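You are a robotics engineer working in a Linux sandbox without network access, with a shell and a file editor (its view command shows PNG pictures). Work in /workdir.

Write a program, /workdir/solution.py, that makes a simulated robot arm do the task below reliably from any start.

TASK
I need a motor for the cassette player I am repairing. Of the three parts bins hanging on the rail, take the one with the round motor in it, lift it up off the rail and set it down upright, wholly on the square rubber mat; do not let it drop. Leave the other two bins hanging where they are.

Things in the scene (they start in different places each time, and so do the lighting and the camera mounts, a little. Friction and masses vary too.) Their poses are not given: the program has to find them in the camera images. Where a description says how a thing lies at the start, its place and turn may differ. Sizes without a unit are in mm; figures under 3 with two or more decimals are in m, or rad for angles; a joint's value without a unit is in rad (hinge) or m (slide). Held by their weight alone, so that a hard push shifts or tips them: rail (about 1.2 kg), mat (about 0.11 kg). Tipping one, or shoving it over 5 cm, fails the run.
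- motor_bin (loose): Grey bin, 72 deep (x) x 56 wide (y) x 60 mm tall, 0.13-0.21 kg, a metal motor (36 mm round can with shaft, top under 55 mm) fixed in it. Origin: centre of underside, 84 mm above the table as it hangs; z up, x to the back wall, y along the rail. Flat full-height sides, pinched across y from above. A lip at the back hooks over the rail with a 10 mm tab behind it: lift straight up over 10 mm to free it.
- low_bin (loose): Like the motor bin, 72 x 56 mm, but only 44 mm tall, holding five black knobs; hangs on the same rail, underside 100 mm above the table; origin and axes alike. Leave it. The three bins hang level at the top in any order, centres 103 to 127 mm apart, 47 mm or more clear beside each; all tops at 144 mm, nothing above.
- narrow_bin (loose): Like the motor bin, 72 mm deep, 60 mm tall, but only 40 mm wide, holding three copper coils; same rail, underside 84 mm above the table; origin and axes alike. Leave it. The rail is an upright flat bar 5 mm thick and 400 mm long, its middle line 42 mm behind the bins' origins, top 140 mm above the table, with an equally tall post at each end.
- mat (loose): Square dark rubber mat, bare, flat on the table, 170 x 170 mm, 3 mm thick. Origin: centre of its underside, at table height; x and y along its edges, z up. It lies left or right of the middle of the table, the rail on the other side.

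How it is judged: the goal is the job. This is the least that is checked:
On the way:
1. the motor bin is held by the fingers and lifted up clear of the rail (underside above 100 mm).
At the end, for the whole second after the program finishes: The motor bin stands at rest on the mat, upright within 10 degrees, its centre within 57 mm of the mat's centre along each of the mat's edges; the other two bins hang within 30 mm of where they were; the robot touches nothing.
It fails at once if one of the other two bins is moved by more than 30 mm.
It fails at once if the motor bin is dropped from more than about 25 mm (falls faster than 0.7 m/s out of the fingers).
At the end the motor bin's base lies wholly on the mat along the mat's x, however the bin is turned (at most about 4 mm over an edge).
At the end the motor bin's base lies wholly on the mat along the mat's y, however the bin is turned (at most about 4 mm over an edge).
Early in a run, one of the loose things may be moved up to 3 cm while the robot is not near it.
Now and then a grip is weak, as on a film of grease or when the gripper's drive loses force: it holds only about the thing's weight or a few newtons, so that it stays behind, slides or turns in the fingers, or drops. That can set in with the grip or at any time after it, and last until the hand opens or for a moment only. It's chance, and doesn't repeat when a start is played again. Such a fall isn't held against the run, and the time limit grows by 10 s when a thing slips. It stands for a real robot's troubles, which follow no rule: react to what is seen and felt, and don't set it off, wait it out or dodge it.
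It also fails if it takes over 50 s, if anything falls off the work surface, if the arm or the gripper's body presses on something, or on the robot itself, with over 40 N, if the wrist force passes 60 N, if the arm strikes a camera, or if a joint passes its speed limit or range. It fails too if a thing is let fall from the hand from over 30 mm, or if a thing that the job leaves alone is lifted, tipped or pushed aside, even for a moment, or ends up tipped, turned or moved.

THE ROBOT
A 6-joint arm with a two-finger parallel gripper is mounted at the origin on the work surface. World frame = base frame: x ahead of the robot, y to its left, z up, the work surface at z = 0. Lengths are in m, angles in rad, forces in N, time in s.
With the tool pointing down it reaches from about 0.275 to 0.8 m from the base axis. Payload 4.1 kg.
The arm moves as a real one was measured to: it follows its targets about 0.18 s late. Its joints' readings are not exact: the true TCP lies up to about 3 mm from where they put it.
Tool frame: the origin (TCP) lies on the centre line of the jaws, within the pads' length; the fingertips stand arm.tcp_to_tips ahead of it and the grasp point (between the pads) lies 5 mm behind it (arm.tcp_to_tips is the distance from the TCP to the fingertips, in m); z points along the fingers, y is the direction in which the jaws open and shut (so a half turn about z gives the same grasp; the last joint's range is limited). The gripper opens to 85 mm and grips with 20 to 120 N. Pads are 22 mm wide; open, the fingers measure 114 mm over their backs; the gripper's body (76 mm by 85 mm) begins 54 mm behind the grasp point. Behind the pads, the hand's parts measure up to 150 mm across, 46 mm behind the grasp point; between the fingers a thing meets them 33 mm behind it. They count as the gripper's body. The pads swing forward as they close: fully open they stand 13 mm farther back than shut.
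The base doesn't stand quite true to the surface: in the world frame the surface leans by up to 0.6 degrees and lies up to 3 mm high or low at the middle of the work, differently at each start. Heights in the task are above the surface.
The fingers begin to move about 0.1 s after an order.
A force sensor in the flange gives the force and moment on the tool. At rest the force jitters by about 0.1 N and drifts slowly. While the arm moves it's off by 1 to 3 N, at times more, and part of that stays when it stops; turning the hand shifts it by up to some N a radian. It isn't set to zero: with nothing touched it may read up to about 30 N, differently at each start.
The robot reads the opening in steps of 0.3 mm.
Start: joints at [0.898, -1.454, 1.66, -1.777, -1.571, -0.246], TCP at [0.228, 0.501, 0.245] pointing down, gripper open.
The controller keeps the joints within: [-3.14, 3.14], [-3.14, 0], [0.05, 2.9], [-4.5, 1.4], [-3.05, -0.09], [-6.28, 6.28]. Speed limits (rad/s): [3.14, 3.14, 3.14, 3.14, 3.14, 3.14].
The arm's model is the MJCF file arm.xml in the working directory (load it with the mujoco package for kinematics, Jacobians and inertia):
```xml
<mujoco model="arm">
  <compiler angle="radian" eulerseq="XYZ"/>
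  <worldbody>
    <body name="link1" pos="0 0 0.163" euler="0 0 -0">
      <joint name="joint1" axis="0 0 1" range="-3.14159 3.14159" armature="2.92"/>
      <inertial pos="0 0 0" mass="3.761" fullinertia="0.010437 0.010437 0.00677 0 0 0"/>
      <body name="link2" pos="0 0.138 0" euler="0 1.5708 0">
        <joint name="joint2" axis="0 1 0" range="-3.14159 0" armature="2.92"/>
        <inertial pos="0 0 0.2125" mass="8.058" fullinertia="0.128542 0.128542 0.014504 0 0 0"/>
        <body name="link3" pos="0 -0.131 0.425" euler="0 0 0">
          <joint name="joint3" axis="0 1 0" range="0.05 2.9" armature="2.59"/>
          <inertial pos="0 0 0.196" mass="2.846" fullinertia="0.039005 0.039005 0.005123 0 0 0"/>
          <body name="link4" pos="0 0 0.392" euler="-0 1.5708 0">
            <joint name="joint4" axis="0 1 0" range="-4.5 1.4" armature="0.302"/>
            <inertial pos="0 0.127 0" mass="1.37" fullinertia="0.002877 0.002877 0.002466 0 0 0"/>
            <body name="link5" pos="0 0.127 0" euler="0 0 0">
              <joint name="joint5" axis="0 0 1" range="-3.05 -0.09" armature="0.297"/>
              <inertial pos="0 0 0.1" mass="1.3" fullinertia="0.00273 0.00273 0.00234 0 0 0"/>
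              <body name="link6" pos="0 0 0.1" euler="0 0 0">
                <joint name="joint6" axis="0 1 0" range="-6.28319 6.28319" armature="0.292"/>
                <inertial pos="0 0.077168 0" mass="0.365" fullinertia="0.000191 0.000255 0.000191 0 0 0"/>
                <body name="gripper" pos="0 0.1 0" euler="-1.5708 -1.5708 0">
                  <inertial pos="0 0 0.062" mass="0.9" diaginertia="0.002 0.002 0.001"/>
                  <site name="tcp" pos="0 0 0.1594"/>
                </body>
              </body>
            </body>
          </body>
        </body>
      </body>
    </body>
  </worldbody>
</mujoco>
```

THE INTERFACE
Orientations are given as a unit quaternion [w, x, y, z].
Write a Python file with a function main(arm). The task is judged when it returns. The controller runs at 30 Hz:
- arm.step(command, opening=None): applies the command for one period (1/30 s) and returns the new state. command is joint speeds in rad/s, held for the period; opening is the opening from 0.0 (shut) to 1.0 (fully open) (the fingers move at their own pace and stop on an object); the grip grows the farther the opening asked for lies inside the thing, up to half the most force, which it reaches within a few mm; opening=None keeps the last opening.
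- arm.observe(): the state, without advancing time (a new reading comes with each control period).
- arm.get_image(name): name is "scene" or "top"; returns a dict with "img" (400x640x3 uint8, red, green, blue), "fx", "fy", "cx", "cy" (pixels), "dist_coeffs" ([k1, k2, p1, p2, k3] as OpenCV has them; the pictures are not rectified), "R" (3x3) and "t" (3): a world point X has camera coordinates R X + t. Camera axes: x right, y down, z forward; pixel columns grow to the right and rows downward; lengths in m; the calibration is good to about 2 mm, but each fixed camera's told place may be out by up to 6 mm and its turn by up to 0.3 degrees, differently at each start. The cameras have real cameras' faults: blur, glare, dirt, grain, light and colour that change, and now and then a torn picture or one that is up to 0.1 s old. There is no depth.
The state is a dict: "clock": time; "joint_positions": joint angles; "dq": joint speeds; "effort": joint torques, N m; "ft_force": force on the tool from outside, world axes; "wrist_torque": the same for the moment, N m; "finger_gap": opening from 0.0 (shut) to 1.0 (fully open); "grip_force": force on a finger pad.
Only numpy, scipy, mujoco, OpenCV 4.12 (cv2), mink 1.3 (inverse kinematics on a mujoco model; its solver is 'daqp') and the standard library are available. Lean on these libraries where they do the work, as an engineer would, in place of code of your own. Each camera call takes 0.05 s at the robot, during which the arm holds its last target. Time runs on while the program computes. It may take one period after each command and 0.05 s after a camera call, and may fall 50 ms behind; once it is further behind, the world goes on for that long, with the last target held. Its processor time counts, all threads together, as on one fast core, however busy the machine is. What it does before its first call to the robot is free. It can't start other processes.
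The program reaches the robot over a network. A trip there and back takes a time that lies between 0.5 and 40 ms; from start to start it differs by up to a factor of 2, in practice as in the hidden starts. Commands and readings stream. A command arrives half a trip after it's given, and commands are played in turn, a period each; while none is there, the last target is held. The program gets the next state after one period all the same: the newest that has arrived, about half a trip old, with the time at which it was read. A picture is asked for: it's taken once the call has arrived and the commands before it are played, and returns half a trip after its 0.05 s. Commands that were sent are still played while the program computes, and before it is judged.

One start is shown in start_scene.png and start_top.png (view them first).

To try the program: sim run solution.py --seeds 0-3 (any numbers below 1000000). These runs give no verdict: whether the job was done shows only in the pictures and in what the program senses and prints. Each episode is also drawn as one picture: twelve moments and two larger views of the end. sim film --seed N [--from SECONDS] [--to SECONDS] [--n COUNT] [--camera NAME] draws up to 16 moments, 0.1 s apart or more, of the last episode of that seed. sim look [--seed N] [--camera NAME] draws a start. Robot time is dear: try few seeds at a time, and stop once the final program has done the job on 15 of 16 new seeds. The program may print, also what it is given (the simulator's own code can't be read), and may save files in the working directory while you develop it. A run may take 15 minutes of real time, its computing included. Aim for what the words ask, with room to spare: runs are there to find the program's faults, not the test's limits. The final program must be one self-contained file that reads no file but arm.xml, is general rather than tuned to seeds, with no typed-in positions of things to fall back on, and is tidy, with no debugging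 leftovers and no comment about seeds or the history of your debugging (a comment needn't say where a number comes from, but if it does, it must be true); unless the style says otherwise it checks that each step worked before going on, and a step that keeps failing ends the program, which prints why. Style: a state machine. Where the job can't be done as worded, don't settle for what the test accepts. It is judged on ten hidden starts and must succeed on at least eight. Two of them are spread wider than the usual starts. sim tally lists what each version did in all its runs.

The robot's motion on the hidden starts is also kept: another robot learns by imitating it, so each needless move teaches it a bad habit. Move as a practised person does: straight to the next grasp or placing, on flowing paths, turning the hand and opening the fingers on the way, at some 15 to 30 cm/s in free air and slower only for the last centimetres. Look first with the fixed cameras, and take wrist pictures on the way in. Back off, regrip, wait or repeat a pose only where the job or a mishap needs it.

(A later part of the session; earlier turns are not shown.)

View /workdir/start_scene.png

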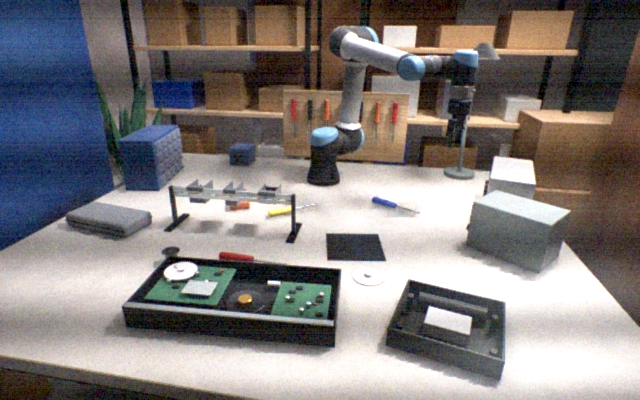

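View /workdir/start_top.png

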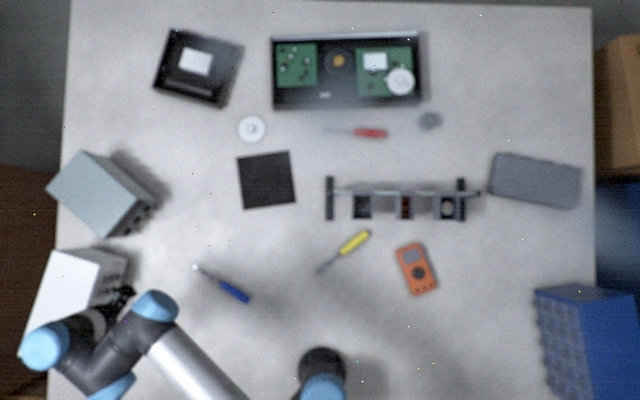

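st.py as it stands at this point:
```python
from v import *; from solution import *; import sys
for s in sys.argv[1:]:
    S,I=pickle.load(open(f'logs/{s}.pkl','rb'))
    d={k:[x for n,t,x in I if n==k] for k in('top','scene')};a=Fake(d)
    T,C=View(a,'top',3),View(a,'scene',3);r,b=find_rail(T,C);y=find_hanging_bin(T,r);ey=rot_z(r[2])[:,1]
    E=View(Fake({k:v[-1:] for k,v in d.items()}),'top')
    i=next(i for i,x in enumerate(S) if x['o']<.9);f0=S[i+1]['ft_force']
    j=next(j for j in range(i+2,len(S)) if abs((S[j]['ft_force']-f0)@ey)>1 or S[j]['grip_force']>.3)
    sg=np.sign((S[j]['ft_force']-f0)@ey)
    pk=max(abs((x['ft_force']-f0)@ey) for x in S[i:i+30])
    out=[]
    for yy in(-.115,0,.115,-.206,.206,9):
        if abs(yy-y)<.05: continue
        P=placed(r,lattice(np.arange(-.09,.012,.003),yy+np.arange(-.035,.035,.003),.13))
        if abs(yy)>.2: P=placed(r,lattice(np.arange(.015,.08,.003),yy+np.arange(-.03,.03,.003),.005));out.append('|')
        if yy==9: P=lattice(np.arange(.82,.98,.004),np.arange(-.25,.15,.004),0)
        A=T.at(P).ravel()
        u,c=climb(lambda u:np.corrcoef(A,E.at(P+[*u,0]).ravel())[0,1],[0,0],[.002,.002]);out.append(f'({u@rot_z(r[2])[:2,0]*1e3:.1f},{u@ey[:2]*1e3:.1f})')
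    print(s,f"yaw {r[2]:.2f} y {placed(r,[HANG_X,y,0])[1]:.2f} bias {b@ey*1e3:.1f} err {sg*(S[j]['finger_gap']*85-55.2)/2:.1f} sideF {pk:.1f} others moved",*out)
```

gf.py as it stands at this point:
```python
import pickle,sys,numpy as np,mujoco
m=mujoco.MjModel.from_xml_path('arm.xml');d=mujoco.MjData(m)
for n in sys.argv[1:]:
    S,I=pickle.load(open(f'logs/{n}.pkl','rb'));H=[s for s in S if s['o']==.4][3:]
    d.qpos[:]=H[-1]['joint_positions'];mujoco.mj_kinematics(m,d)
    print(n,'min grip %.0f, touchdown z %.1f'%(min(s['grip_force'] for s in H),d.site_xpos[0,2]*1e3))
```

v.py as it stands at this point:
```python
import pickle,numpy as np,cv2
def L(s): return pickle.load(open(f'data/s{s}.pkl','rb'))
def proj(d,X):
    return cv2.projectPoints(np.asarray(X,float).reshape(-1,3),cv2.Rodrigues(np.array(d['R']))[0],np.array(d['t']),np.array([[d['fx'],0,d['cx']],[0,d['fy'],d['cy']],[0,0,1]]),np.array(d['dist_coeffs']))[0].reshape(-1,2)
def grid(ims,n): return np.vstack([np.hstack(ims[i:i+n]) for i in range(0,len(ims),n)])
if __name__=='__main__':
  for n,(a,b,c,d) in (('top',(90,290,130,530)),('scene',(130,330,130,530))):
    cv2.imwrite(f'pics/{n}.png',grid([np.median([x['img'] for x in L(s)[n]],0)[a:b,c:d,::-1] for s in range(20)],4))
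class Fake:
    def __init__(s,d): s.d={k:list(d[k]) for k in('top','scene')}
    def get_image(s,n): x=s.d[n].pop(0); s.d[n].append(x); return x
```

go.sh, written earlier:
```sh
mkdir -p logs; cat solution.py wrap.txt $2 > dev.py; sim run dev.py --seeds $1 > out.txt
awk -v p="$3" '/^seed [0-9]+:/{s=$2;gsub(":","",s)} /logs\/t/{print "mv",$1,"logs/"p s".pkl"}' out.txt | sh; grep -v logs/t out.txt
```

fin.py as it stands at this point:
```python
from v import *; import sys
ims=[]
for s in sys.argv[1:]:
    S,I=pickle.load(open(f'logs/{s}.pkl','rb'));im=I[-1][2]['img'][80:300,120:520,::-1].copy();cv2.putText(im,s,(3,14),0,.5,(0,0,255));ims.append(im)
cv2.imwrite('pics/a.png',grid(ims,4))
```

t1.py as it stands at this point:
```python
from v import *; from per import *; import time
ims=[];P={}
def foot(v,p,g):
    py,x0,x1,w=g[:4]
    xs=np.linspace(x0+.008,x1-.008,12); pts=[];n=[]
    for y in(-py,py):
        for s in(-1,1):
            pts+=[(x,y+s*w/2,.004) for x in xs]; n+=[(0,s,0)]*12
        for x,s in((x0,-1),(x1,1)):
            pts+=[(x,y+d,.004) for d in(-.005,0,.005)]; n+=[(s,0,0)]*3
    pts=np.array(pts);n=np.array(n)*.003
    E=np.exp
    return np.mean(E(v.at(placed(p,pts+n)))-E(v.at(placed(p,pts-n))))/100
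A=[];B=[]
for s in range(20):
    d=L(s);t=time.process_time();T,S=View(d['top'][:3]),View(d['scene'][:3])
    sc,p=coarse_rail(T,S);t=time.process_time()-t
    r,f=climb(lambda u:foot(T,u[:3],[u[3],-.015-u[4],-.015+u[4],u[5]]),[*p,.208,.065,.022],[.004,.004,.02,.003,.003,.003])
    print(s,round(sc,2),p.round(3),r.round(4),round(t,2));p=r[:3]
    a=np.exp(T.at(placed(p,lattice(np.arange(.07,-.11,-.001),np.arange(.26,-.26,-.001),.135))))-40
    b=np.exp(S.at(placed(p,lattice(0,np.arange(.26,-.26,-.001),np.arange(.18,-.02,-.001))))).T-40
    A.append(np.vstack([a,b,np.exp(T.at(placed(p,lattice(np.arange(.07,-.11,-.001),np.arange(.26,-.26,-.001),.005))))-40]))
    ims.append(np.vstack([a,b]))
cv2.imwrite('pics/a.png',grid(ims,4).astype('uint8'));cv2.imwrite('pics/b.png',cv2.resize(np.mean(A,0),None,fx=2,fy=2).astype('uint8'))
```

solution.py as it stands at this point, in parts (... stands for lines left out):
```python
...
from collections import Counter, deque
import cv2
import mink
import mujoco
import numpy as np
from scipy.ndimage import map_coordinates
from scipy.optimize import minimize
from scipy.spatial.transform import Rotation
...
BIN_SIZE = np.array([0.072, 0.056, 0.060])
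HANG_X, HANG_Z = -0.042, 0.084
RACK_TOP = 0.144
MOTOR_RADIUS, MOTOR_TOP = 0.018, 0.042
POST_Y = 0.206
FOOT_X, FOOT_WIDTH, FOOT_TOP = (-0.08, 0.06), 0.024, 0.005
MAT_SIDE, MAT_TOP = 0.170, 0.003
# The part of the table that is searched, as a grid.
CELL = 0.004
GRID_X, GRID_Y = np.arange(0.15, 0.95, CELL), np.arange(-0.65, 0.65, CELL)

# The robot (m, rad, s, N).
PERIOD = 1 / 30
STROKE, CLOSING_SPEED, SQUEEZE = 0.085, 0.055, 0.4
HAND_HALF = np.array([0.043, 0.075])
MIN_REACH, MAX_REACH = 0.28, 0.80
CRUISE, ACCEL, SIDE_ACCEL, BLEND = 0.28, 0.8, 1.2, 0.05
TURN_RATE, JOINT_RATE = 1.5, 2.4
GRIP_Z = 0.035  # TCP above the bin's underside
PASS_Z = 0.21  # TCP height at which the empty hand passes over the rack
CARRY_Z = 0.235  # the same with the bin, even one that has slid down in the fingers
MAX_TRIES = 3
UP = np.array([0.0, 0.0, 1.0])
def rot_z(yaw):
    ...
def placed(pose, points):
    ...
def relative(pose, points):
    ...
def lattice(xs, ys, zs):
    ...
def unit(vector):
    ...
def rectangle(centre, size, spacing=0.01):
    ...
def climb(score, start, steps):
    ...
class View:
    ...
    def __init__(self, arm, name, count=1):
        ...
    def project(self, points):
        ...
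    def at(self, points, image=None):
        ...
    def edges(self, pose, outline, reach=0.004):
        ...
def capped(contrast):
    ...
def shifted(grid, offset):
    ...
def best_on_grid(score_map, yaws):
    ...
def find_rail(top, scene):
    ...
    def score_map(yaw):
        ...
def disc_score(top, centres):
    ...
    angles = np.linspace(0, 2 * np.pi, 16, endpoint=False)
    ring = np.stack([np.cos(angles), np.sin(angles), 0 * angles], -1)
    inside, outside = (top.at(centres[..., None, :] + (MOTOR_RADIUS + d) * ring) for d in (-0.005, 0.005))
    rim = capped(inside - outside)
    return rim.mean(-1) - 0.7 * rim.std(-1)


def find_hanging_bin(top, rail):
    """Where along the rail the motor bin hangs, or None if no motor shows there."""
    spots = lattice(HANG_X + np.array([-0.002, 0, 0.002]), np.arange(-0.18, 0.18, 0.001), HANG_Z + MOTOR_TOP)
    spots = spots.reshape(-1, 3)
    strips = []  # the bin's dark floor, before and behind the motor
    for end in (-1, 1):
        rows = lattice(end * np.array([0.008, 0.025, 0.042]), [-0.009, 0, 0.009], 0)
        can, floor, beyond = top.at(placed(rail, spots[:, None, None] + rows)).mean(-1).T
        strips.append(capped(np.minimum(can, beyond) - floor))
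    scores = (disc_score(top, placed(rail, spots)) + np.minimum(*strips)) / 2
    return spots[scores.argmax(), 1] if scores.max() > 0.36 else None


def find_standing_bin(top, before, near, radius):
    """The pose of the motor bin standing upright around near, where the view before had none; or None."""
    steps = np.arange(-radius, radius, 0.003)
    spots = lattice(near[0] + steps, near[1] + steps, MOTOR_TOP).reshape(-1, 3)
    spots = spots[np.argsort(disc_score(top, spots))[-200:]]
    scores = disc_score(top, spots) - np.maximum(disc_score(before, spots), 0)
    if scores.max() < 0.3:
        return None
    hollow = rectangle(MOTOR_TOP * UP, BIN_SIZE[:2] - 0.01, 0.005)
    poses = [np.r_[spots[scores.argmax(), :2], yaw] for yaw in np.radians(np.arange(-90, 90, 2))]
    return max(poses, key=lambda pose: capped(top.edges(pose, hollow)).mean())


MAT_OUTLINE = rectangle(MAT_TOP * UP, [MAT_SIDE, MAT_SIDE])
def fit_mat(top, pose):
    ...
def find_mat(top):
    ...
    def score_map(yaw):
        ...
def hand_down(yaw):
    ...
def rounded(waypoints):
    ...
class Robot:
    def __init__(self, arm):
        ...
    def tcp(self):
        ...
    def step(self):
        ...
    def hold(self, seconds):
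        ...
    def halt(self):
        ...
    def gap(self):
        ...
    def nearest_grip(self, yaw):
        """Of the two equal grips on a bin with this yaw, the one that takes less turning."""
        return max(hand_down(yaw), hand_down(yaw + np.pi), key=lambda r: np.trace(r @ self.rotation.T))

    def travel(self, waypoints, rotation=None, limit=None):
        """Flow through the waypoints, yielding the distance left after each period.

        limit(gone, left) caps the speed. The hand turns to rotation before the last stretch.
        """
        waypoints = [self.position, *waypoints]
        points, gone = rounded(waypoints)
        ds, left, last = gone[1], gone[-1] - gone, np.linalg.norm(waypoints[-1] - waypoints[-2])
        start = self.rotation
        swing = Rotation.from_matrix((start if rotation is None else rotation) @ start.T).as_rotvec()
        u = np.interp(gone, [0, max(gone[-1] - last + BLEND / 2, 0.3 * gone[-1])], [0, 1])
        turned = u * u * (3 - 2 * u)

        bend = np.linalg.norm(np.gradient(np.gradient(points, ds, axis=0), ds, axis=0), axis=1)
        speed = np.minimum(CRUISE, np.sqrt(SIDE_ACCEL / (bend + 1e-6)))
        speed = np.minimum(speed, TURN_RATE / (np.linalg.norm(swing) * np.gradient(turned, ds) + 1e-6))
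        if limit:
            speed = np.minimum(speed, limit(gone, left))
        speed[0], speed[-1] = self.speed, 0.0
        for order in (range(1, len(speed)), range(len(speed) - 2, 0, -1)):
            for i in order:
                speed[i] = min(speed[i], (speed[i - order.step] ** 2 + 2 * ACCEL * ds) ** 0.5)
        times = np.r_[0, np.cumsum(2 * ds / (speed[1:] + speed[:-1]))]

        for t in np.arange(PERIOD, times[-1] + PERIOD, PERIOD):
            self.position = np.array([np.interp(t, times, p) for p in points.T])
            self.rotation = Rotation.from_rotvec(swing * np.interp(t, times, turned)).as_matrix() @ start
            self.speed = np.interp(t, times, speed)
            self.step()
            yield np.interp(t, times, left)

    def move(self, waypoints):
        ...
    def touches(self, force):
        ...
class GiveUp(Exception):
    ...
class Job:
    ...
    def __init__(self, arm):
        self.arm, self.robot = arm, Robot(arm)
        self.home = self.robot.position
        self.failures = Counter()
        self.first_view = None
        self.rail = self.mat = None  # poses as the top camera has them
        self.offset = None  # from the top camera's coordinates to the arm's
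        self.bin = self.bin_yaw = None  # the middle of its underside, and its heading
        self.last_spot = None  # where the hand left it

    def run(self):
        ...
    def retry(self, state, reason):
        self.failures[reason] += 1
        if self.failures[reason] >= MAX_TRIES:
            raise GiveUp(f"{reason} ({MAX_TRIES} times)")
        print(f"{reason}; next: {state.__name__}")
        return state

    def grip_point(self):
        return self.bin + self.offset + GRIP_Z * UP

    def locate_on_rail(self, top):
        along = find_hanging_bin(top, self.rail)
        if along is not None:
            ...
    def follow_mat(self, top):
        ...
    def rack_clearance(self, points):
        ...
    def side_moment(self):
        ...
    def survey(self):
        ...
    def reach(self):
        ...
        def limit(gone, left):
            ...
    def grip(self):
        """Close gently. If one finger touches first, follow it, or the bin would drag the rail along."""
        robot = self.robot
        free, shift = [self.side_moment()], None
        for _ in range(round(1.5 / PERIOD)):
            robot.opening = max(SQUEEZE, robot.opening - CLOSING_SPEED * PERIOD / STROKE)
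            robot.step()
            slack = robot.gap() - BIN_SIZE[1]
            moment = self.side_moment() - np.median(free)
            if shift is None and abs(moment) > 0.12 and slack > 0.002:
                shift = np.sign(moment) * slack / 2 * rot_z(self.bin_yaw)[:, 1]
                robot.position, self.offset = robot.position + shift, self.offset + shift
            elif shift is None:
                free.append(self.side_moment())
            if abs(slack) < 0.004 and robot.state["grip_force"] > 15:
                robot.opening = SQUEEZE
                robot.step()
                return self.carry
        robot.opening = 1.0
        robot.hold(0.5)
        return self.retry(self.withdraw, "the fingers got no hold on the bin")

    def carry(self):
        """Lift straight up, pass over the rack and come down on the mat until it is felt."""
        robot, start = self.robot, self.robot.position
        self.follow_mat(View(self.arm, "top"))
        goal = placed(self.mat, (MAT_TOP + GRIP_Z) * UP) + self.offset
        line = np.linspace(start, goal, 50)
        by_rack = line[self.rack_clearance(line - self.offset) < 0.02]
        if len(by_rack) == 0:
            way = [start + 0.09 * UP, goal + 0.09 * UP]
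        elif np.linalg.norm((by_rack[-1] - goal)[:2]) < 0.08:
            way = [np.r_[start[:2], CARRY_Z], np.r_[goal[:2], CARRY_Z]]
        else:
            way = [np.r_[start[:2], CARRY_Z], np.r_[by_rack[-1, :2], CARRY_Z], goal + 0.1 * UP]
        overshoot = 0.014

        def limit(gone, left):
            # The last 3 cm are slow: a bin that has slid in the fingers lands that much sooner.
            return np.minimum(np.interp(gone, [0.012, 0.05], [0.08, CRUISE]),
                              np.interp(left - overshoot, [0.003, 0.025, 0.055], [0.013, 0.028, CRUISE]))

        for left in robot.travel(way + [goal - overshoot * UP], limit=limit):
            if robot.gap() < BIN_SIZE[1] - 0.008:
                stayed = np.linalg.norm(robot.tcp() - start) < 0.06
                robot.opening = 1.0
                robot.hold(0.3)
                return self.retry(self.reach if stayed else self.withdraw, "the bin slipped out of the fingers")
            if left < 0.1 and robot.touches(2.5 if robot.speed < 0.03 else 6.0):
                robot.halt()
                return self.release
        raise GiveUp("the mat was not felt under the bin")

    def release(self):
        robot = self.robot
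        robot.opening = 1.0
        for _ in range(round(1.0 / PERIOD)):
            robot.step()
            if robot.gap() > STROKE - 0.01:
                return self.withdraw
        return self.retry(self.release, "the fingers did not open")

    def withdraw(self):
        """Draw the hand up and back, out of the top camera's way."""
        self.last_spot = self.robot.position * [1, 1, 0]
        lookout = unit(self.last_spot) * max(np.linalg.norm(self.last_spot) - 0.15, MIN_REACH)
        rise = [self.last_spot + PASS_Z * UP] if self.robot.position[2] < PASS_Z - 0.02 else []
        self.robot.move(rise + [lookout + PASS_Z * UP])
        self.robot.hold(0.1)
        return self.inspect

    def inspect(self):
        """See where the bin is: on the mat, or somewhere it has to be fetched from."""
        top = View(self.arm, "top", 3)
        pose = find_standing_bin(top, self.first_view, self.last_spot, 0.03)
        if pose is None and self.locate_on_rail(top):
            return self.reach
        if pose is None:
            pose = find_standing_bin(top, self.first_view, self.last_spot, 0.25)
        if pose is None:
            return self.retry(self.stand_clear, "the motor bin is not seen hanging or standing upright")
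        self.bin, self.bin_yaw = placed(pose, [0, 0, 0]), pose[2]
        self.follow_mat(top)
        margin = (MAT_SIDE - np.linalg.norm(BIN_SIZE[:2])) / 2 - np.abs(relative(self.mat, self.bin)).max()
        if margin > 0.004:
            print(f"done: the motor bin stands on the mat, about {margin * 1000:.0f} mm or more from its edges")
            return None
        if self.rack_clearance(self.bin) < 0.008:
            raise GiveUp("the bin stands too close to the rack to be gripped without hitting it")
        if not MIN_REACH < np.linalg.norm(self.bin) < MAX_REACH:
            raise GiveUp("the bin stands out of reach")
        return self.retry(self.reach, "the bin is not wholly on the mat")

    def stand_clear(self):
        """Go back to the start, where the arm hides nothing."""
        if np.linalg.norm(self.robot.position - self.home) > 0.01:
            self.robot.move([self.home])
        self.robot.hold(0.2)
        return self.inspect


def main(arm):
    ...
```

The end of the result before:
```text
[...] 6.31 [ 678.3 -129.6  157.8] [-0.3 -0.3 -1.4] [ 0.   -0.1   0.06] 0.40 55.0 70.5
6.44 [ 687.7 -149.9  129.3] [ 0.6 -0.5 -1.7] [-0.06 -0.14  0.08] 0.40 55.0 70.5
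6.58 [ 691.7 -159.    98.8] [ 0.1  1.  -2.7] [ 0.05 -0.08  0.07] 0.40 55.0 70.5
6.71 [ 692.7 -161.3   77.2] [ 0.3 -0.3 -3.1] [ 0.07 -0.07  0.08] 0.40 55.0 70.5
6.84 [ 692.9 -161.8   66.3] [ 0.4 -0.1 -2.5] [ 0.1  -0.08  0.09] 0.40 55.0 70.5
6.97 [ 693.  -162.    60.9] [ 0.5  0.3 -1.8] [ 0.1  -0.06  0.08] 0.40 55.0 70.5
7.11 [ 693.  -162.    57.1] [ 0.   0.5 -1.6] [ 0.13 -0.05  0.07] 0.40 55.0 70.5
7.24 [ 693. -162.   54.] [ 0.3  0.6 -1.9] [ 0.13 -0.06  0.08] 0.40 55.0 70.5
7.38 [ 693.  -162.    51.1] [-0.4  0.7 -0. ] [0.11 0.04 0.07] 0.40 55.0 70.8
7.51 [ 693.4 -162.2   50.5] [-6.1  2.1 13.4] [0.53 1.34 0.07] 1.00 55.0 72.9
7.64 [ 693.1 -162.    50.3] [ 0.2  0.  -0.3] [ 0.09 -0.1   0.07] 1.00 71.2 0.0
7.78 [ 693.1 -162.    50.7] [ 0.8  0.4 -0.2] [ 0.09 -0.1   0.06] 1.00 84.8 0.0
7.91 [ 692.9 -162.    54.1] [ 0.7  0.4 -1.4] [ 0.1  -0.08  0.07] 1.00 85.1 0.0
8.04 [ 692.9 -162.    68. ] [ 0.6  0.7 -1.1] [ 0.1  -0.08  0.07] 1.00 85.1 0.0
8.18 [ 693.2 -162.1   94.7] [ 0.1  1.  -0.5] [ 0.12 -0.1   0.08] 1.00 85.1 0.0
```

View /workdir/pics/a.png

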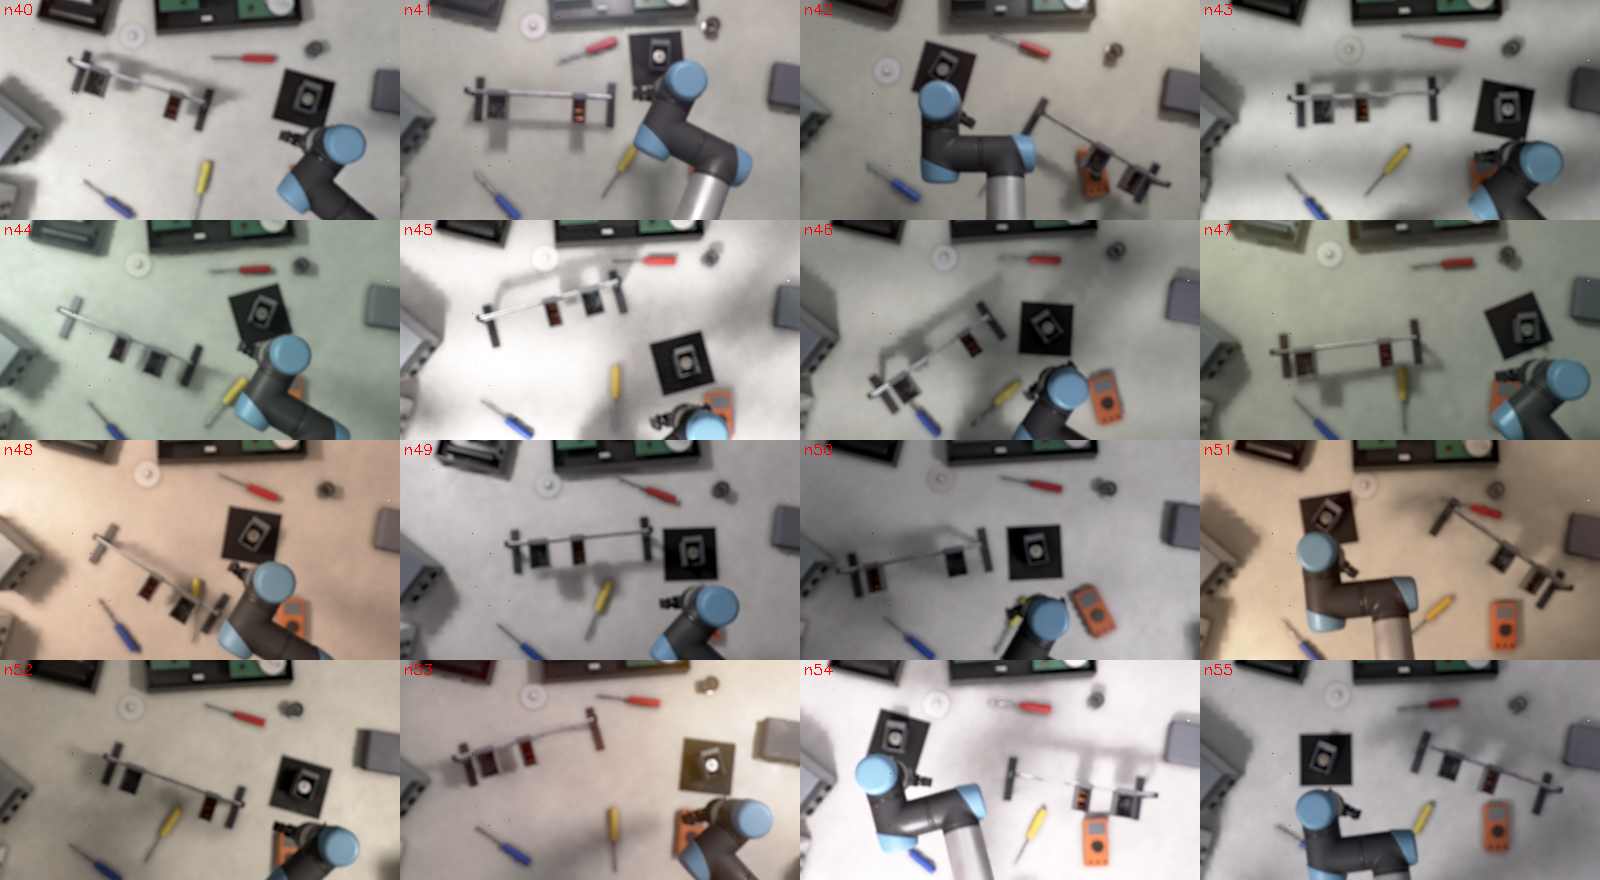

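```bash
cd /workdir; python - <<'E'
s=open('solution.py').read()
def rep(a,b):
    global s
    assert s.count(a)==1,a
    s=s.replace(a,b)
rep('''        for t in np.arange(PERIOD, times[-1] + PERIOD, PERIOD):
''','''        t = 0.0
        while t < times[-1]:
            allowed = limit(np.interp(t, times, gone), np.interp(t, times, left)) if limit else CRUISE
            pace = allowed / max(allowed, np.interp(t, times, speed))
            t += pace * PERIOD
''')
rep("self.speed = np.interp(t, times, speed)","self.speed = pace * np.interp(t, times, speed)")
rep("limit(gone, left) caps the speed. The hand turns","limit(gone, left) caps the speed and may tighten under way.\n        The hand turns")
a=s.index('    def carry(self)'); b=s.index('    def release(self)')
s=s[:a]+'''    def way_to(self, goal):
        """Waypoints for the held bin: straight up, level until it is past the rack, then to above the goal."""
        start = self.robot.position
        line = np.linspace(start, goal, 50)
        by_rack = line[self.rack_clearance(line - self.offset) < 0.02]
        above_goal = goal + 0.1 * UP
        height = CARRY_Z if len(by_rack) else above_goal[2]
        way = [] if self.lifted else [np.r_[start[:2], height]]
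        if len(by_rack) and np.linalg.norm((by_rack[-1] - goal)[:2]) < 0.08:
            return way + [np.r_[goal[:2], height]]
        if len(by_rack) > 2:
            way.append(np.r_[by_rack[-1, :2], height])
        return way + [above_goal]

    def carry(self):
        """Take the bin to the mat, looking once more at the mat on the way, and lower it until it lands."""
        robot, start = self.robot, self.robot.position
        goal = placed(self.mat, (MAT_TOP + GRIP_Z) * UP) + self.offset
        overshoot = 0.012  # more than the mat's height can be out

        def limit(gone, left):
            # A bin that has slid down in the fingers lands that much sooner.
            slow = 0.05 if self.grip_wavered else 0.022
            return np.minimum(CRUISE if self.lifted else np.interp(gone, [0.012, 0.05], [0.08, CRUISE]),
                              np.interp(left - overshoot, [0.003, slow, slow + 0.04], [0.013, 0.027, CRUISE]))

        for left in robot.travel(self.way_to(goal) + [goal - overshoot * UP], limit=limit):
            self.grip_wavered |= abs(robot.state["grip_force"] - self.grip_force) > 5.0
            if robot.gap() < BIN_SIZE[1] - 0.008:
                stayed = not self.lifted and np.linalg.norm(robot.tcp() - start) < 0.06
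                robot.opening = 1.0
                robot.hold(0.3)
                return self.retry(self.reach if stayed else self.withdraw, "the bin slipped out of the fingers")
            if left < 0.06 and robot.touches(3.0 if robot.speed < 0.03 else 6.0):
                robot.halt()
                break
            behind, ahead = (np.linalg.norm((robot.position - p)[:2]) for p in (start, goal))
            if not self.lifted and behind > BLEND and 0.12 < ahead < 0.3:
                self.lifted, mat = True, self.mat
                self.follow_mat(View(self.arm, "top"))
                if np.linalg.norm((self.mat - mat)[:2]) > 0.006:
                    return self.carry
        # A weak grip lets the bin ride up unfelt, but this far down it is on the mat all the same.
        return self.release

'''+s[b:]
rep('''                robot.step()
                return self.carry
        robot.opening = 1.0
        robot.hold(0.5)
        return self.retry(self.withdraw, "the fingers''','''                robot.hold(2 * PERIOD)
                self.follow_mat(View(self.arm, "top"))
                self.grip_force, self.grip_wavered, self.lifted = robot.state["grip_force"], False, False
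                return self.carry
        robot.opening = 1.0
        robot.hold(0.5)
        return self.retry(self.grip if abs(slack) < 0.004 else self.withdraw, "the fingers''')
rep("# where the hand left it\n","# where the hand left it\n        self.grip_force, self.grip_wavered, self.lifted = 0.0, False, False\n")
rep('''        lookout = unit(self.last_spot) * max(np.linalg.norm(self.last_spot) - 0.15, MIN_REACH)
''','''        eye = self.first_view.eye
        sight_at_wrist = self.last_spot + (eye - self.last_spot) * (PASS_Z + WRIST_HEIGHT) / eye[2]
        radius = min(np.linalg.norm(self.last_spot) - 0.12, np.linalg.norm(sight_at_wrist[:2]) - 0.07)
        lookout = unit(self.last_spot) * max(radius, MIN_REACH)
''')
rep("HAND_HALF = np.array([0.043, 0.075])\n","HAND_HALF = np.array([0.043, 0.075])\nWRIST_HEIGHT = 0.3  # above the TCP\n")
rep("def find_standing_bin(top, before, near, radius):","def find_standing_bin(top, before, near, radius, least_score):")
rep("scores.max() < 0.3:","scores.max() < least_score:")
rep("self.last_spot, 0.03)","self.last_spot, 0.03, 0.3)")
rep('''            pose = find_standing_bin(top, self.first_view, self.last_spot, 0.25)''','''            # Gaps in and around the hand can pass for a faint motor, unless the arm stands clear.
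            pose = find_standing_bin(top, self.first_view, self.last_spot, 0.25, 0.35 if self.is_home() else 0.55)''')
rep("        if np.linalg.norm(self.robot.position - self.home) > 0.01:","        if not self.is_home():")
rep("    def grip_point(self):","    def is_home(self):\n        return np.linalg.norm(self.robot.position - self.home) < 0.01\n\n    def grip_point(self):")
open('solution.py','w').write(s)
E
cat > stay.txt <<'E'
_T={}
def tamper(S,o):
    if not S: return o
    if 't' not in _T and S[-1]['grip_force']>40: _T['t']=len(S)+1
    if 't' in _T and _T['t']<=len(S)<_T['t']+12: return .69
    return o
E
cat > bump.txt <<'E'
_fr=find_rail
def find_rail(t,s):
    r,b=_fr(t,s); return r,b+.018*rot_z(r[2])[:,1]
E
sh go.sh 47 "" m;sh go.sh 41 "" m; sh go.sh 52 stay.txt s; sh go.sh 53 bump.txt b; sh go.sh 32 drop.txt d; python st.py s52 b53
```

```text
seed 47: ran (12.79 s, 0.2 s of it while the program computed)
  'wrist_N': 15.78, 'joint_speed': 0.24}
    done: the motor bin stands on the mat, about 36 mm or more from its edges
1 run
seed 41: ran (11.28 s, 0.2 s of it while the program computed)
  'wrist_N': 11.0, 'joint_speed': 0.27}
    done: the motor bin stands on the mat, about 37 mm or more from its edges
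1 run
seed 52: ran (11.05 s, 0.18 s of it while the program computed)
  'wrist_N': 25.26, 'joint_speed': 0.21}
    done: the motor bin stands on the mat, about 38 mm or more from its edges
1 run
seed 53: ran (14.83 s, 0.19 s of it while the program computed)
  'wrist_N': 34.28, 'joint_speed': 0.23}
    a finger bumped on the way down; next: withdraw
    done: the motor bin stands on the mat, about 37 mm or more from its edges
1 run
seed 32: ran (12.02 s, 0.53 s of it while the program computed)
  'wrist_N': 7.19, 'joint_speed': 0.22}
    DROP after 0.9666666666666667
    the bin slipped out of the fingers; next: withdraw
    the motor bin is not seen hanging or standing upright; next: stand_clear
    the motor bin is not seen hanging or standing upright; next: stand_clear
    stopped: the motor bin is not seen hanging or standing upright (3 times)
1 run
s52 yaw -0.35 y 0.10 bias 4.4 err -0.4 sideF 3.3 others moved (-0.6,-0.1) (0.4,-0.1) | (0.1,0.2) | (-0.1,-0.3) | (0.0,0.0)
b53 yaw 0.26 y 0.09 bias 3.9 err -6.8 sideF 3.4 others moved (1.2,0.9) (0.6,0.7) | (0.9,0.5) | (0.9,0.3) | (-0.1,0.0)
```

```bash
cd /workdir; python gf.py s52; sed -i "s/+12:/+17:/" stay.txt; sh go.sh 52 stay.txt s;python gf.py s52; sed -n '/^class Job/,$p' solution.py; awk 'length>120{print FILENAME": "FNR}' solution.py
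```

```text
s52 min grip 0, touchdown z 72.2
seed 52: ran (16.39 s, 0.18 s of it while the program computed)
  'wrist_N': 16.62, 'joint_speed': 0.21}
    the bin slipped out of the fingers; next: withdraw
    done: the motor bin stands on the mat, about 38 mm or more from its edges
1 run
s52 min grip 0, touchdown z 38.3
class Job:
    """Each state is a method that returns the next state, or None when the job is done."""

    def __init__(self, arm):
        self.arm, self.robot = arm, Robot(arm)
        self.home = self.robot.position
        self.failures = Counter()
        self.first_view = None
        self.rail = self.mat = None  # poses as the top camera has them
        self.offset = None  # from the top camera's coordinates to the arm's
        self.bin = self.bin_yaw = None  # the middle of its underside, and its heading
        self.last_spot = None  # where the hand left it
        self.grip_force, self.grip_wavered, self.lifted = 0.0, False, False

    def run(self):
        state = self.survey
        while state:
            state = state()

    def retry(self, state, reason):
        self.failures[reason] += 1
        if self.failures[reason] >= MAX_TRIES:
            raise GiveUp(f"{reason} ({MAX_TRIES} times)")
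        print(f"{reason}; next: {state.__name__}")
        return state

    def is_home(self):
        return np.linalg.norm(self.robot.position - self.home) < 0.01

    def grip_point(self):
        return self.bin + self.offset + GRIP_Z * UP

    def locate_on_rail(self, top):
        along = find_hanging_bin(top, self.rail)
        if along is not None:
            self.bin, self.bin_yaw = placed(self.rail, [HANG_X, along, HANG_Z]), self.rail[2]
        return along is not None

    def follow_mat(self, top):
        mat = fit_mat(top, self.mat)
        if mat is not None:
            self.mat = mat

    def rack_clearance(self, points):
        """The level gap between the rack and the hand holding the bin at each point."""
        x, y, _ = relative(self.rail, points).T
        half_x, half_y = np.abs(rot_z(self.bin_yaw - self.rail[2])[:2, :2]) @ HAND_HALF
        front, back, end = HANG_X - BIN_SIZE[0] / 2, 0.01, POST_Y + 0.01
        return np.max([front - x - half_x, x - back - half_x, np.abs(y) - end - half_y], axis=0)

    def side_moment(self):
        """The wrist's moment about the bin's x axis: it rises if a finger meets a bin lying to its +y."""
        return self.robot.state["wrist_torque"] @ rot_z(self.bin_yaw)[:, 0]

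    def survey(self):
        top, scene = View(self.arm, "top", 3), View(self.arm, "scene", 3)
        self.first_view = top
        self.rail, self.offset = find_rail(top, scene)
        if self.rail is None:
            return self.retry(self.survey, "the rail was not found")
        if not self.locate_on_rail(top):
            return self.retry(self.survey, "no bin with a motor was found on the rail")
        self.mat = find_mat(top)
        if self.mat is None:
            return self.retry(self.survey, "the mat was not found")
        return self.reach

    def reach(self):
        """Come down over the bin, with a last look at it before the arm hides it."""
        robot, goal = self.robot, self.grip_point()
        robot.opening = 1.0
        away = np.linalg.norm((goal - robot.position)[:2])
        way = [np.r_[goal[:2], PASS_Z], goal] if away > 0.005 else [goal]
        look = self.bin[2] >= HANG_Z and away > 0.14
        moments = deque(maxlen=8)

        def limit(gone, left):
            # Slowest where the fingertips pass the bin's rim.
            return np.interp(left, [0.005, 0.015, 0.03, 0.075], [0.08, 0.05, 0.05, CRUISE])

        for left in robot.travel(way, robot.nearest_grip(self.bin_yaw), limit):
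            moments.append(self.side_moment())
            if look and np.linalg.norm((goal - robot.position)[:2]) < 0.11:
                look = False
                self.locate_on_rail(View(self.arm, "top"))
                if np.linalg.norm(self.grip_point() - goal) > 0.004:
                    return self.reach
            if left < 0.06 and robot.touches(4.0):
                robot.halt()
                self.offset = self.offset + 0.01 * np.sign(moments[-1] - moments[0]) * rot_z(self.bin_yaw)[:, 1]
                robot.move([robot.position + 0.03 * UP])
                return self.retry(self.withdraw, "a finger bumped on the way down")
        robot.hold(0.1)
        return self.grip

    def grip(self):
        """Close gently. If one finger touches first, follow it, or the bin would drag the rail along."""
        robot = self.robot
        free, shift = [self.side_moment()], None
        for _ in range(round(1.5 / PERIOD)):
            robot.opening = max(SQUEEZE, robot.opening - CLOSING_SPEED * PERIOD / STROKE)
            robot.step()
            slack = robot.gap() - BIN_SIZE[1]
            moment = self.side_moment() - np.median(free)
            if shift is None and abs(moment) > 0.12 and slack > 0.002:
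                shift = np.sign(moment) * slack / 2 * rot_z(self.bin_yaw)[:, 1]
                robot.position, self.offset = robot.position + shift, self.offset + shift
            elif shift is None:
                free.append(self.side_moment())
            if abs(slack) < 0.004 and robot.state["grip_force"] > 15:
                robot.opening = SQUEEZE
                robot.hold(2 * PERIOD)
                self.follow_mat(View(self.arm, "top"))
                self.grip_force, self.grip_wavered, self.lifted = robot.state["grip_force"], False, False
                return self.carry
        robot.opening = 1.0
        robot.hold(0.5)
        return self.retry(self.grip if abs(slack) < 0.004 else self.withdraw, "the fingers got no hold on the bin")

    def way_to(self, goal):
        """Waypoints for the held bin: straight up, level until it is past the rack, then to above the goal."""
        start = self.robot.position
        line = np.linspace(start, goal, 50)
        by_rack = line[self.rack_clearance(line - self.offset) < 0.02]
        above_goal = goal + 0.1 * UP
        height = CARRY_Z if len(by_rack) else above_goal[2]
        way = [] if self.lifted else [np.r_[start[:2], height]]
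        if len(by_rack) and np.linalg.norm((by_rack[-1] - goal)[:2]) < 0.08:
            return way + [np.r_[goal[:2], height]]
        if len(by_rack) > 2:
            way.append(np.r_[by_rack[-1, :2], height])
        return way + [above_goal]

    def carry(self):
        """Take the bin to the mat, looking once more at the mat on the way, and lower it until it lands."""
        robot, start = self.robot, self.robot.position
        goal = placed(self.mat, (MAT_TOP + GRIP_Z) * UP) + self.offset
        overshoot = 0.012  # more than the mat's height can be out

        def limit(gone, left):
            # A bin that has slid down in the fingers lands that much sooner.
            slow = 0.05 if self.grip_wavered else 0.022
            return np.minimum(CRUISE if self.lifted else np.interp(gone, [0.012, 0.05], [0.08, CRUISE]),
                              np.interp(left - overshoot, [0.003, slow, slow + 0.04], [0.013, 0.027, CRUISE]))

        for left in robot.travel(self.way_to(goal) + [goal - overshoot * UP], limit=limit):
            self.grip_wavered |= abs(robot.state["grip_force"] - self.grip_force) > 5.0
            if robot.gap() < BIN_SIZE[1] - 0.008:
                stayed = not self.lifted and np.linalg.norm(robot.tcp() - start) < 0.06
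                robot.opening = 1.0
                robot.hold(0.3)
                return self.retry(self.reach if stayed else self.withdraw, "the bin slipped out of the fingers")
            if left < 0.06 and robot.touches(3.0 if robot.speed < 0.03 else 6.0):
                robot.halt()
                break
            behind, ahead = (np.linalg.norm((robot.position - p)[:2]) for p in (start, goal))
            if not self.lifted and behind > BLEND and 0.12 < ahead < 0.3:
                self.lifted, mat = True, self.mat
                self.follow_mat(View(self.arm, "top"))
                if np.linalg.norm((self.mat - mat)[:2]) > 0.006:
                    return self.carry
        # A weak grip lets the bin ride up unfelt, but this far down it is on the mat all the same.
        return self.release

    def release(self):
        robot = self.robot
        robot.opening = 1.0
        for _ in range(round(1.0 / PERIOD)):
            robot.step()
            if robot.gap() > STROKE - 0.01:
                return self.withdraw
        return self.retry(self.release, "the fingers did not open")

    def withdraw(self):
        """Draw the hand up and back, out of the top camera's way."""
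        self.last_spot = self.robot.position * [1, 1, 0]
        eye = self.first_view.eye
        sight_at_wrist = self.last_spot + (eye - self.last_spot) * (PASS_Z + WRIST_HEIGHT) / eye[2]
        radius = min(np.linalg.norm(self.last_spot) - 0.12, np.linalg.norm(sight_at_wrist[:2]) - 0.07)
        lookout = unit(self.last_spot) * max(radius, MIN_REACH)
        rise = [self.last_spot + PASS_Z * UP] if self.robot.position[2] < PASS_Z - 0.02 else []
        self.robot.move(rise + [lookout + PASS_Z * UP])
        self.robot.hold(0.1)
        return self.inspect

    def inspect(self):
        """See where the bin is: on the mat, or somewhere it has to be fetched from."""
        top = View(self.arm, "top", 3)
        pose = find_standing_bin(top, self.first_view, self.last_spot, 0.03, 0.3)
        if pose is None and self.locate_on_rail(top):
            return self.reach
        if pose is None:
            # Gaps in and around the hand can pass for a faint motor, unless the arm stands clear.
            pose = find_standing_bin(top, self.first_view, self.last_spot, 0.25, 0.35 if self.is_home() else 0.55)
        if pose is None:
            return self.retry(self.stand_clear, "the motor bin is not seen hanging or standing upright")
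        self.bin, self.bin_yaw = placed(pose, [0, 0, 0]), pose[2]
        self.follow_mat(top)
        margin = (MAT_SIDE - np.linalg.norm(BIN_SIZE[:2])) / 2 - np.abs(relative(self.mat, self.bin)).max()
        if margin > 0.004:
            print(f"done: the motor bin stands on the mat, about {margin * 1000:.0f} mm or more from its edges")
            return None
        if self.rack_clearance(self.bin) < 0.008:
            raise GiveUp("the bin stands too close to the rack to be gripped without hitting it")
        if not MIN_REACH < np.linalg.norm(self.bin) < MAX_REACH:
            raise GiveUp("the bin stands out of reach")
        return self.retry(self.reach, "the bin is not wholly on the mat")

    def stand_clear(self):
        """Go back to the start, where the arm hides nothing."""
        if not self.is_home():
            self.robot.move([self.home])
        self.robot.hold(0.2)
        return self.inspect


def main(arm):
    try:
        Job(arm).run()
    except GiveUp as reason:
        print(f"stopped: {reason}")
```

```bash
cd /workdir; python - <<'E'
s=open('solution.py').read()
def rep(a,b):
    global s
    assert s.count(a)==1,a
    s=s.replace(a,b)
rep('''def find_hanging_bin(top, rail):
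    """Where along the rail the motor bin hangs, or None if no motor shows there."""
    spots = lattice(HANG_X + np.array([-0.002, 0, 0.002]), np.arange(-0.18, 0.18, 0.001), HANG_Z + MOTOR_TOP)
    spots = spots.reshape(-1, 3)
''','''def find_hanging_bin(top, rail, near=None):
    """Where along the rail the motor bin hangs (close to near, if given), or None if no motor shows."""
    along = np.arange(-0.18, 0.18, 0.001)
    if near is not None:
        along = along[np.abs(along - near) < 0.04]
    spots = lattice(HANG_X + np.array([-0.002, 0, 0.002]), along, HANG_Z + MOTOR_TOP).reshape(-1, 3)
''')
rep('''find_hanging_bin(top, self.rail)
        if along is not None:
''','''find_hanging_bin(top, self.rail, self.along)
        if along is not None:
            self.along = along
''')
rep("        self.last_spot = None  # where the hand left it\n","        self.along = None  # its place along the rail\n        self.last_spot = None  # where the hand left it\n")
rep("                stayed = not self.lifted and np.linalg.norm(robot.tcp() - start) < 0.06\n","")
rep("self.reach if stayed else self.withdraw","self.withdraw")
rep('''        away = np.linalg.norm((goal - robot.position)[:2])
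        way = [np.r_[goal[:2], PASS_Z], goal] if away > 0.005 else [goal]
        look = self.bin[2] >= HANG_Z and away > 0.14
''','''        way = [np.r_[goal[:2], PASS_Z], goal]
        look = self.bin[2] >= HANG_Z and np.linalg.norm((goal - robot.position)[:2]) > 0.16
''')
rep('''        top = View(self.arm, "top", 3)
        pose = find_standing_bin(top, self.first_view, self.last_spot, 0.03, 0.3)
''','''        top, pose = View(self.arm, "top", 3), None
        if self.rack_clearance(self.last_spot) > -0.03:
            pose = find_standing_bin(top, self.first_view, self.last_spot, 0.03, 0.3)
''')
open('solution.py','w').write(s)
E
sim run solution.py --seeds 100-115 > final.txt; grep -v -e drawn -e printed final.txt | sed "s,peaks.*: {,," | paste -s | sed 's/seed/\nseed/g; s/of it while the program computed//g; s/the motor bin stands on the mat, about//g'
python - <<'E'
import re,cv2,numpy as np
from v import grid
F=re.findall(r'picture: (\S+)',open('final.txt').read());print(len(F),F[:1])
ims=[cv2.imread(f) for f in F]
cv2.imwrite('pics/a.png',grid([i[815:1015,680:1130] for i in ims],4));cv2.imwrite('pics/b.png',grid([i[770:1020,90:520] for i in ims],4))
E
sim tally | tail -20
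```

View /workdir/pics/a.png

View /workdir/pics/b.png

```text

seed 100: ran (11.95 s, 0.27 s )	  'wrist_N': 15.86, 'joint_speed': 0.25}	    done:  36 mm or more from its edges	
seed 101: ran (12.89 s, 0.16 s )	  'wrist_N': 14.4, 'joint_speed': 0.25}	    done:  36 mm or more from its edges	
seed 102: ran (12.04 s, 0.18 s )	  'wrist_N': 14.59, 'joint_speed': 0.31}	    done:  37 mm or more from its edges	
seed 103: ran (13.5 s, 0.13 s )	  'wrist_N': 17.32, 'joint_speed': 0.23}	    done:  36 mm or more from its edges	
seed 104: ran (12.8 s, 0.15 s )	  'wrist_N': 16.63, 'joint_speed': 0.22}	    done:  38 mm or more from its edges	
seed 105: ran (11.67 s, 0.13 s )	  'wrist_N': 22.26, 'joint_speed': 0.22}	    done:  39 mm or more from its edges	
seed 106: ran (11.82 s, 0.16 s )	  'wrist_N': 11.13, 'joint_speed': 0.26}	    done:  39 mm or more from its edges	
seed 107: ran (11.82 s, 0.13 s )	  'wrist_N': 16.99, 'joint_speed': 0.23}	    done:  38 mm or more from its edges	
seed 108: ran (12.69 s, 0.12 s )	  'wrist_N': 21.05, 'joint_speed': 0.24}	    done:  38 mm or more from its edges	
seed 109: ran (13.47 s, 0.13 s )	  'wrist_N': 23.08, 'joint_speed': 0.24}	    done:  38 mm or more from its edges	
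seed 110: ran (12.67 s, 0.14 s )	  'wrist_N': 24.52, 'joint_speed': 0.24}	    done:  39 mm or more from its edges	
seed 111: ran (14.28 s, 0.15 s )	  'wrist_N': 23.66, 'joint_speed': 0.22}	    done:  37 mm or more from its edges	
seed 112: ran (12.66 s, 0.15 s )	  'wrist_N': 11.0, 'joint_speed': 0.27}	    done:  37 mm or more from its edges	
seed 113: ran (11.87 s, 0.12 s )	  'wrist_N': 14.17, 'joint_speed': 0.23}	    done:  38 mm or more from its edges	
seed 114: ran (11.46 s, 0.16 s )	  'wrist_N': 15.03, 'joint_speed': 0.23}	    done:  36 mm or more from its edges	
seed 115: ran (12.66 s, 0.14 s )	  'wrist_N': 19.99, 'joint_speed': 0.22}	    done:  37 mm or more from its edges	16 run
16 ['/workdir/pics/film_99_100.png']
versions 1-1: 4 runs
version 2, cap.py: 20 runs, on seeds 4-23; peak wrist force 0 N, highest fall 0 mm, largest shift of a thing to be left alone 0 mm
version 3, watch.py: 8 runs, on seeds 20-27; peak wrist force 0 N, highest fall 0 mm, largest shift of a thing to be left alone 0 mm
version 4, dev.py: 4 runs, on seeds 0-3; peak wrist force 26 N, highest fall 0 mm, largest shift of a thing to be left alone 3 mm
version 5, dev.py: 12 runs, on seeds 4-15; peak wrist force 28 N, highest fall 0 mm, largest shift of a thing to be left alone 7 mm
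version 6, dev.py: 21 runs, on seeds 9-13,40-55; peak wrist force 24 N, highest fall 0 mm, largest shift of a thing to be left alone 2 mm
version 7, dev.py: 8 runs, on seeds 30-37; peak wrist force 71 N, highest fall 149 mm, largest shift of a thing to be left alone 82 mm
version 8, dev.py: 2 runs, on seeds 41,47; peak wrist force 16 N, highest fall 0 mm, largest shift of a thing to be left alone 1 mm
version 9, dev.py: 1 runs, on seeds 52; peak wrist force 25 N, highest fall 0 mm, largest shift of a thing to be left alone 0 mm
version 10, dev.py: 1 runs, on seeds 53; peak wrist force 34 N, highest fall 0 mm, largest shift of a thing to be left alone 1 mm
version 11, dev.py: 1 runs, on seeds 32; peak wrist force 7 N, highest fall 70 mm, largest shift of a thing to be left alone 3 mm
version 12, dev.py: 1 runs, on seeds 52; peak wrist force 17 N, highest fall 0 mm, largest shift of a thing to be left alone 1 mm
version 13, solution.py as it stands: 16 runs, on seeds 100-115; peak wrist force 24 N, highest fall 0 mm, largest shift of a thing to be left alone 2 mm
```

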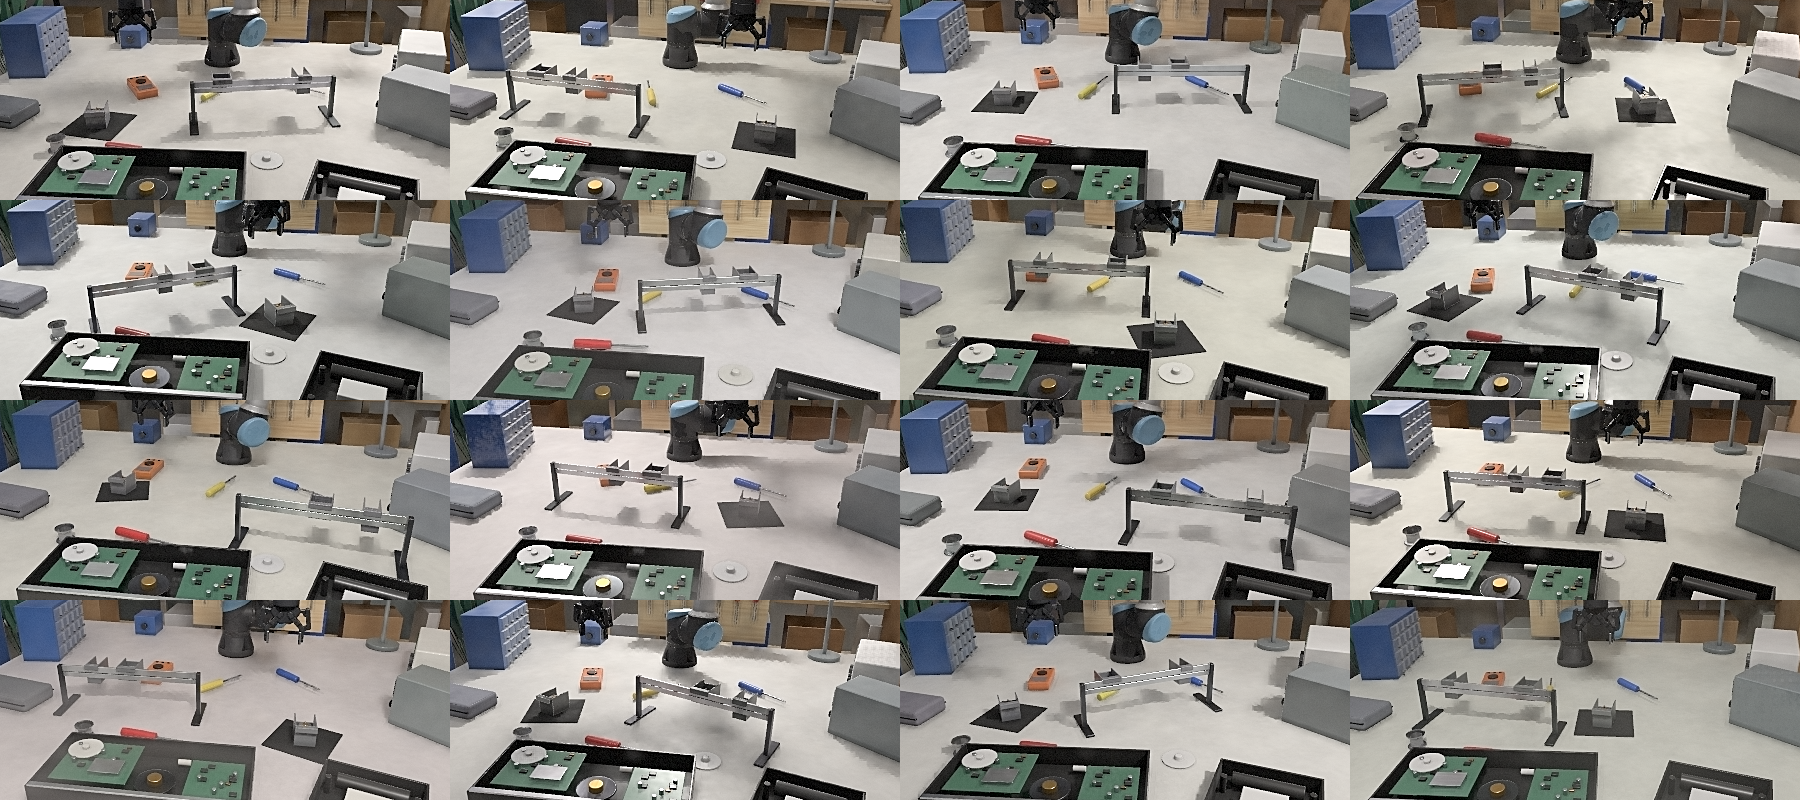

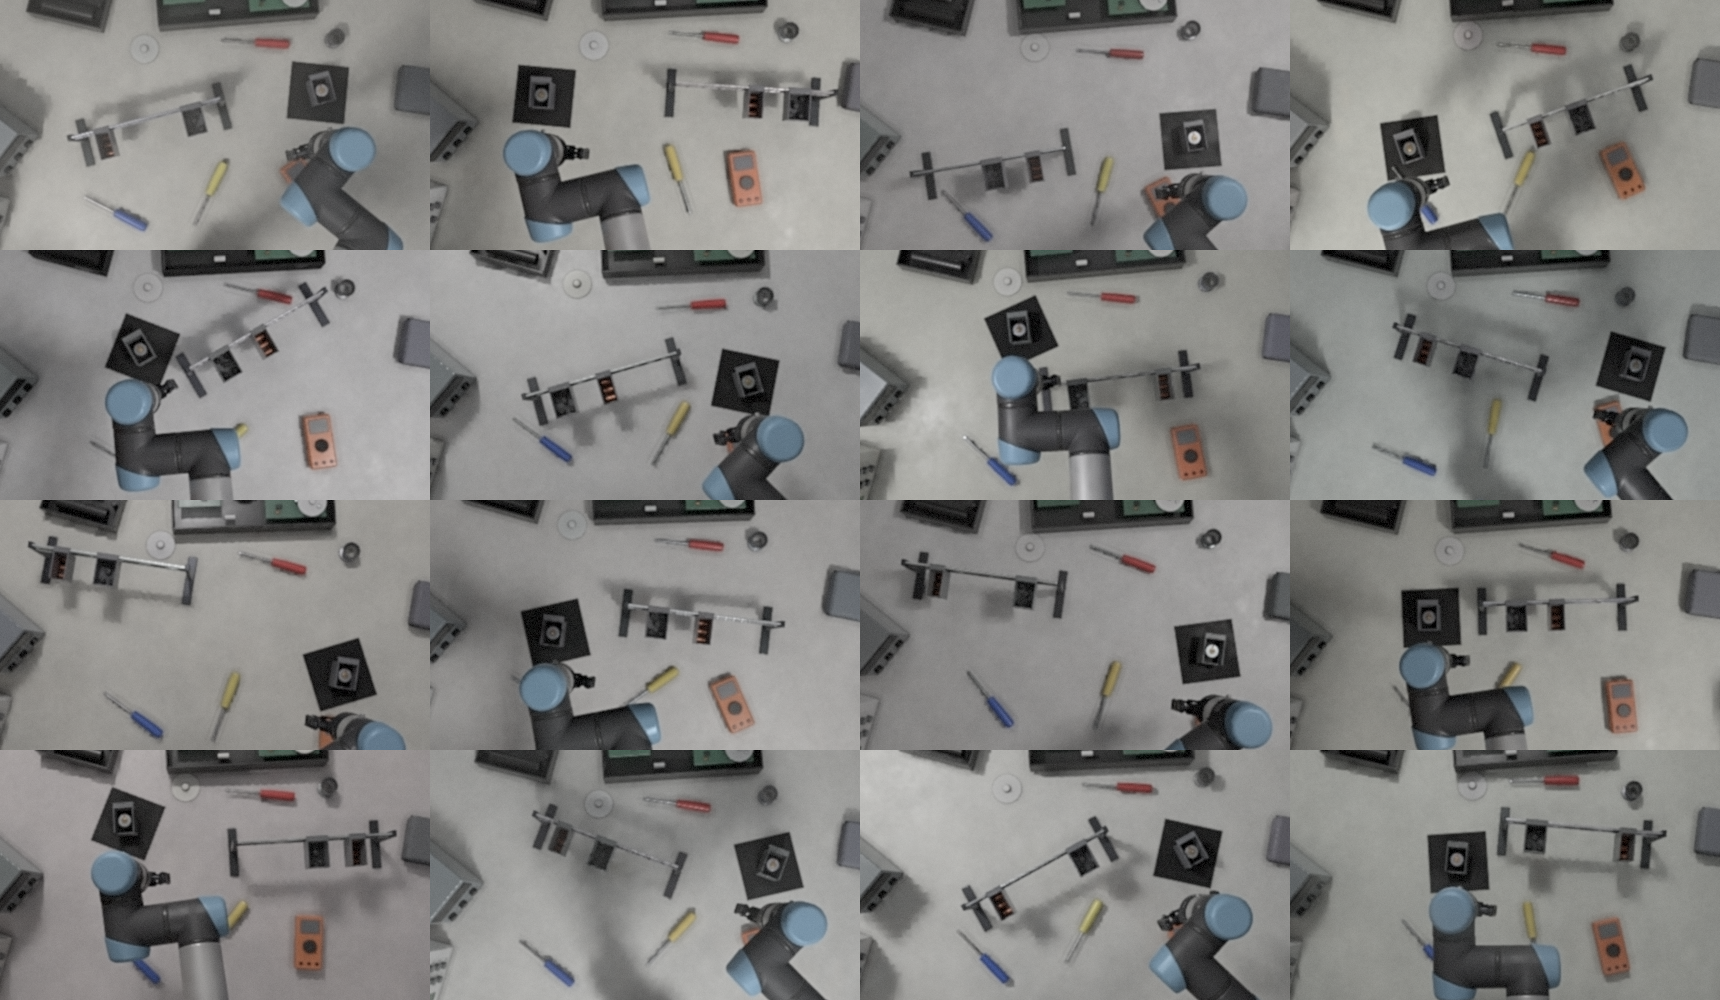

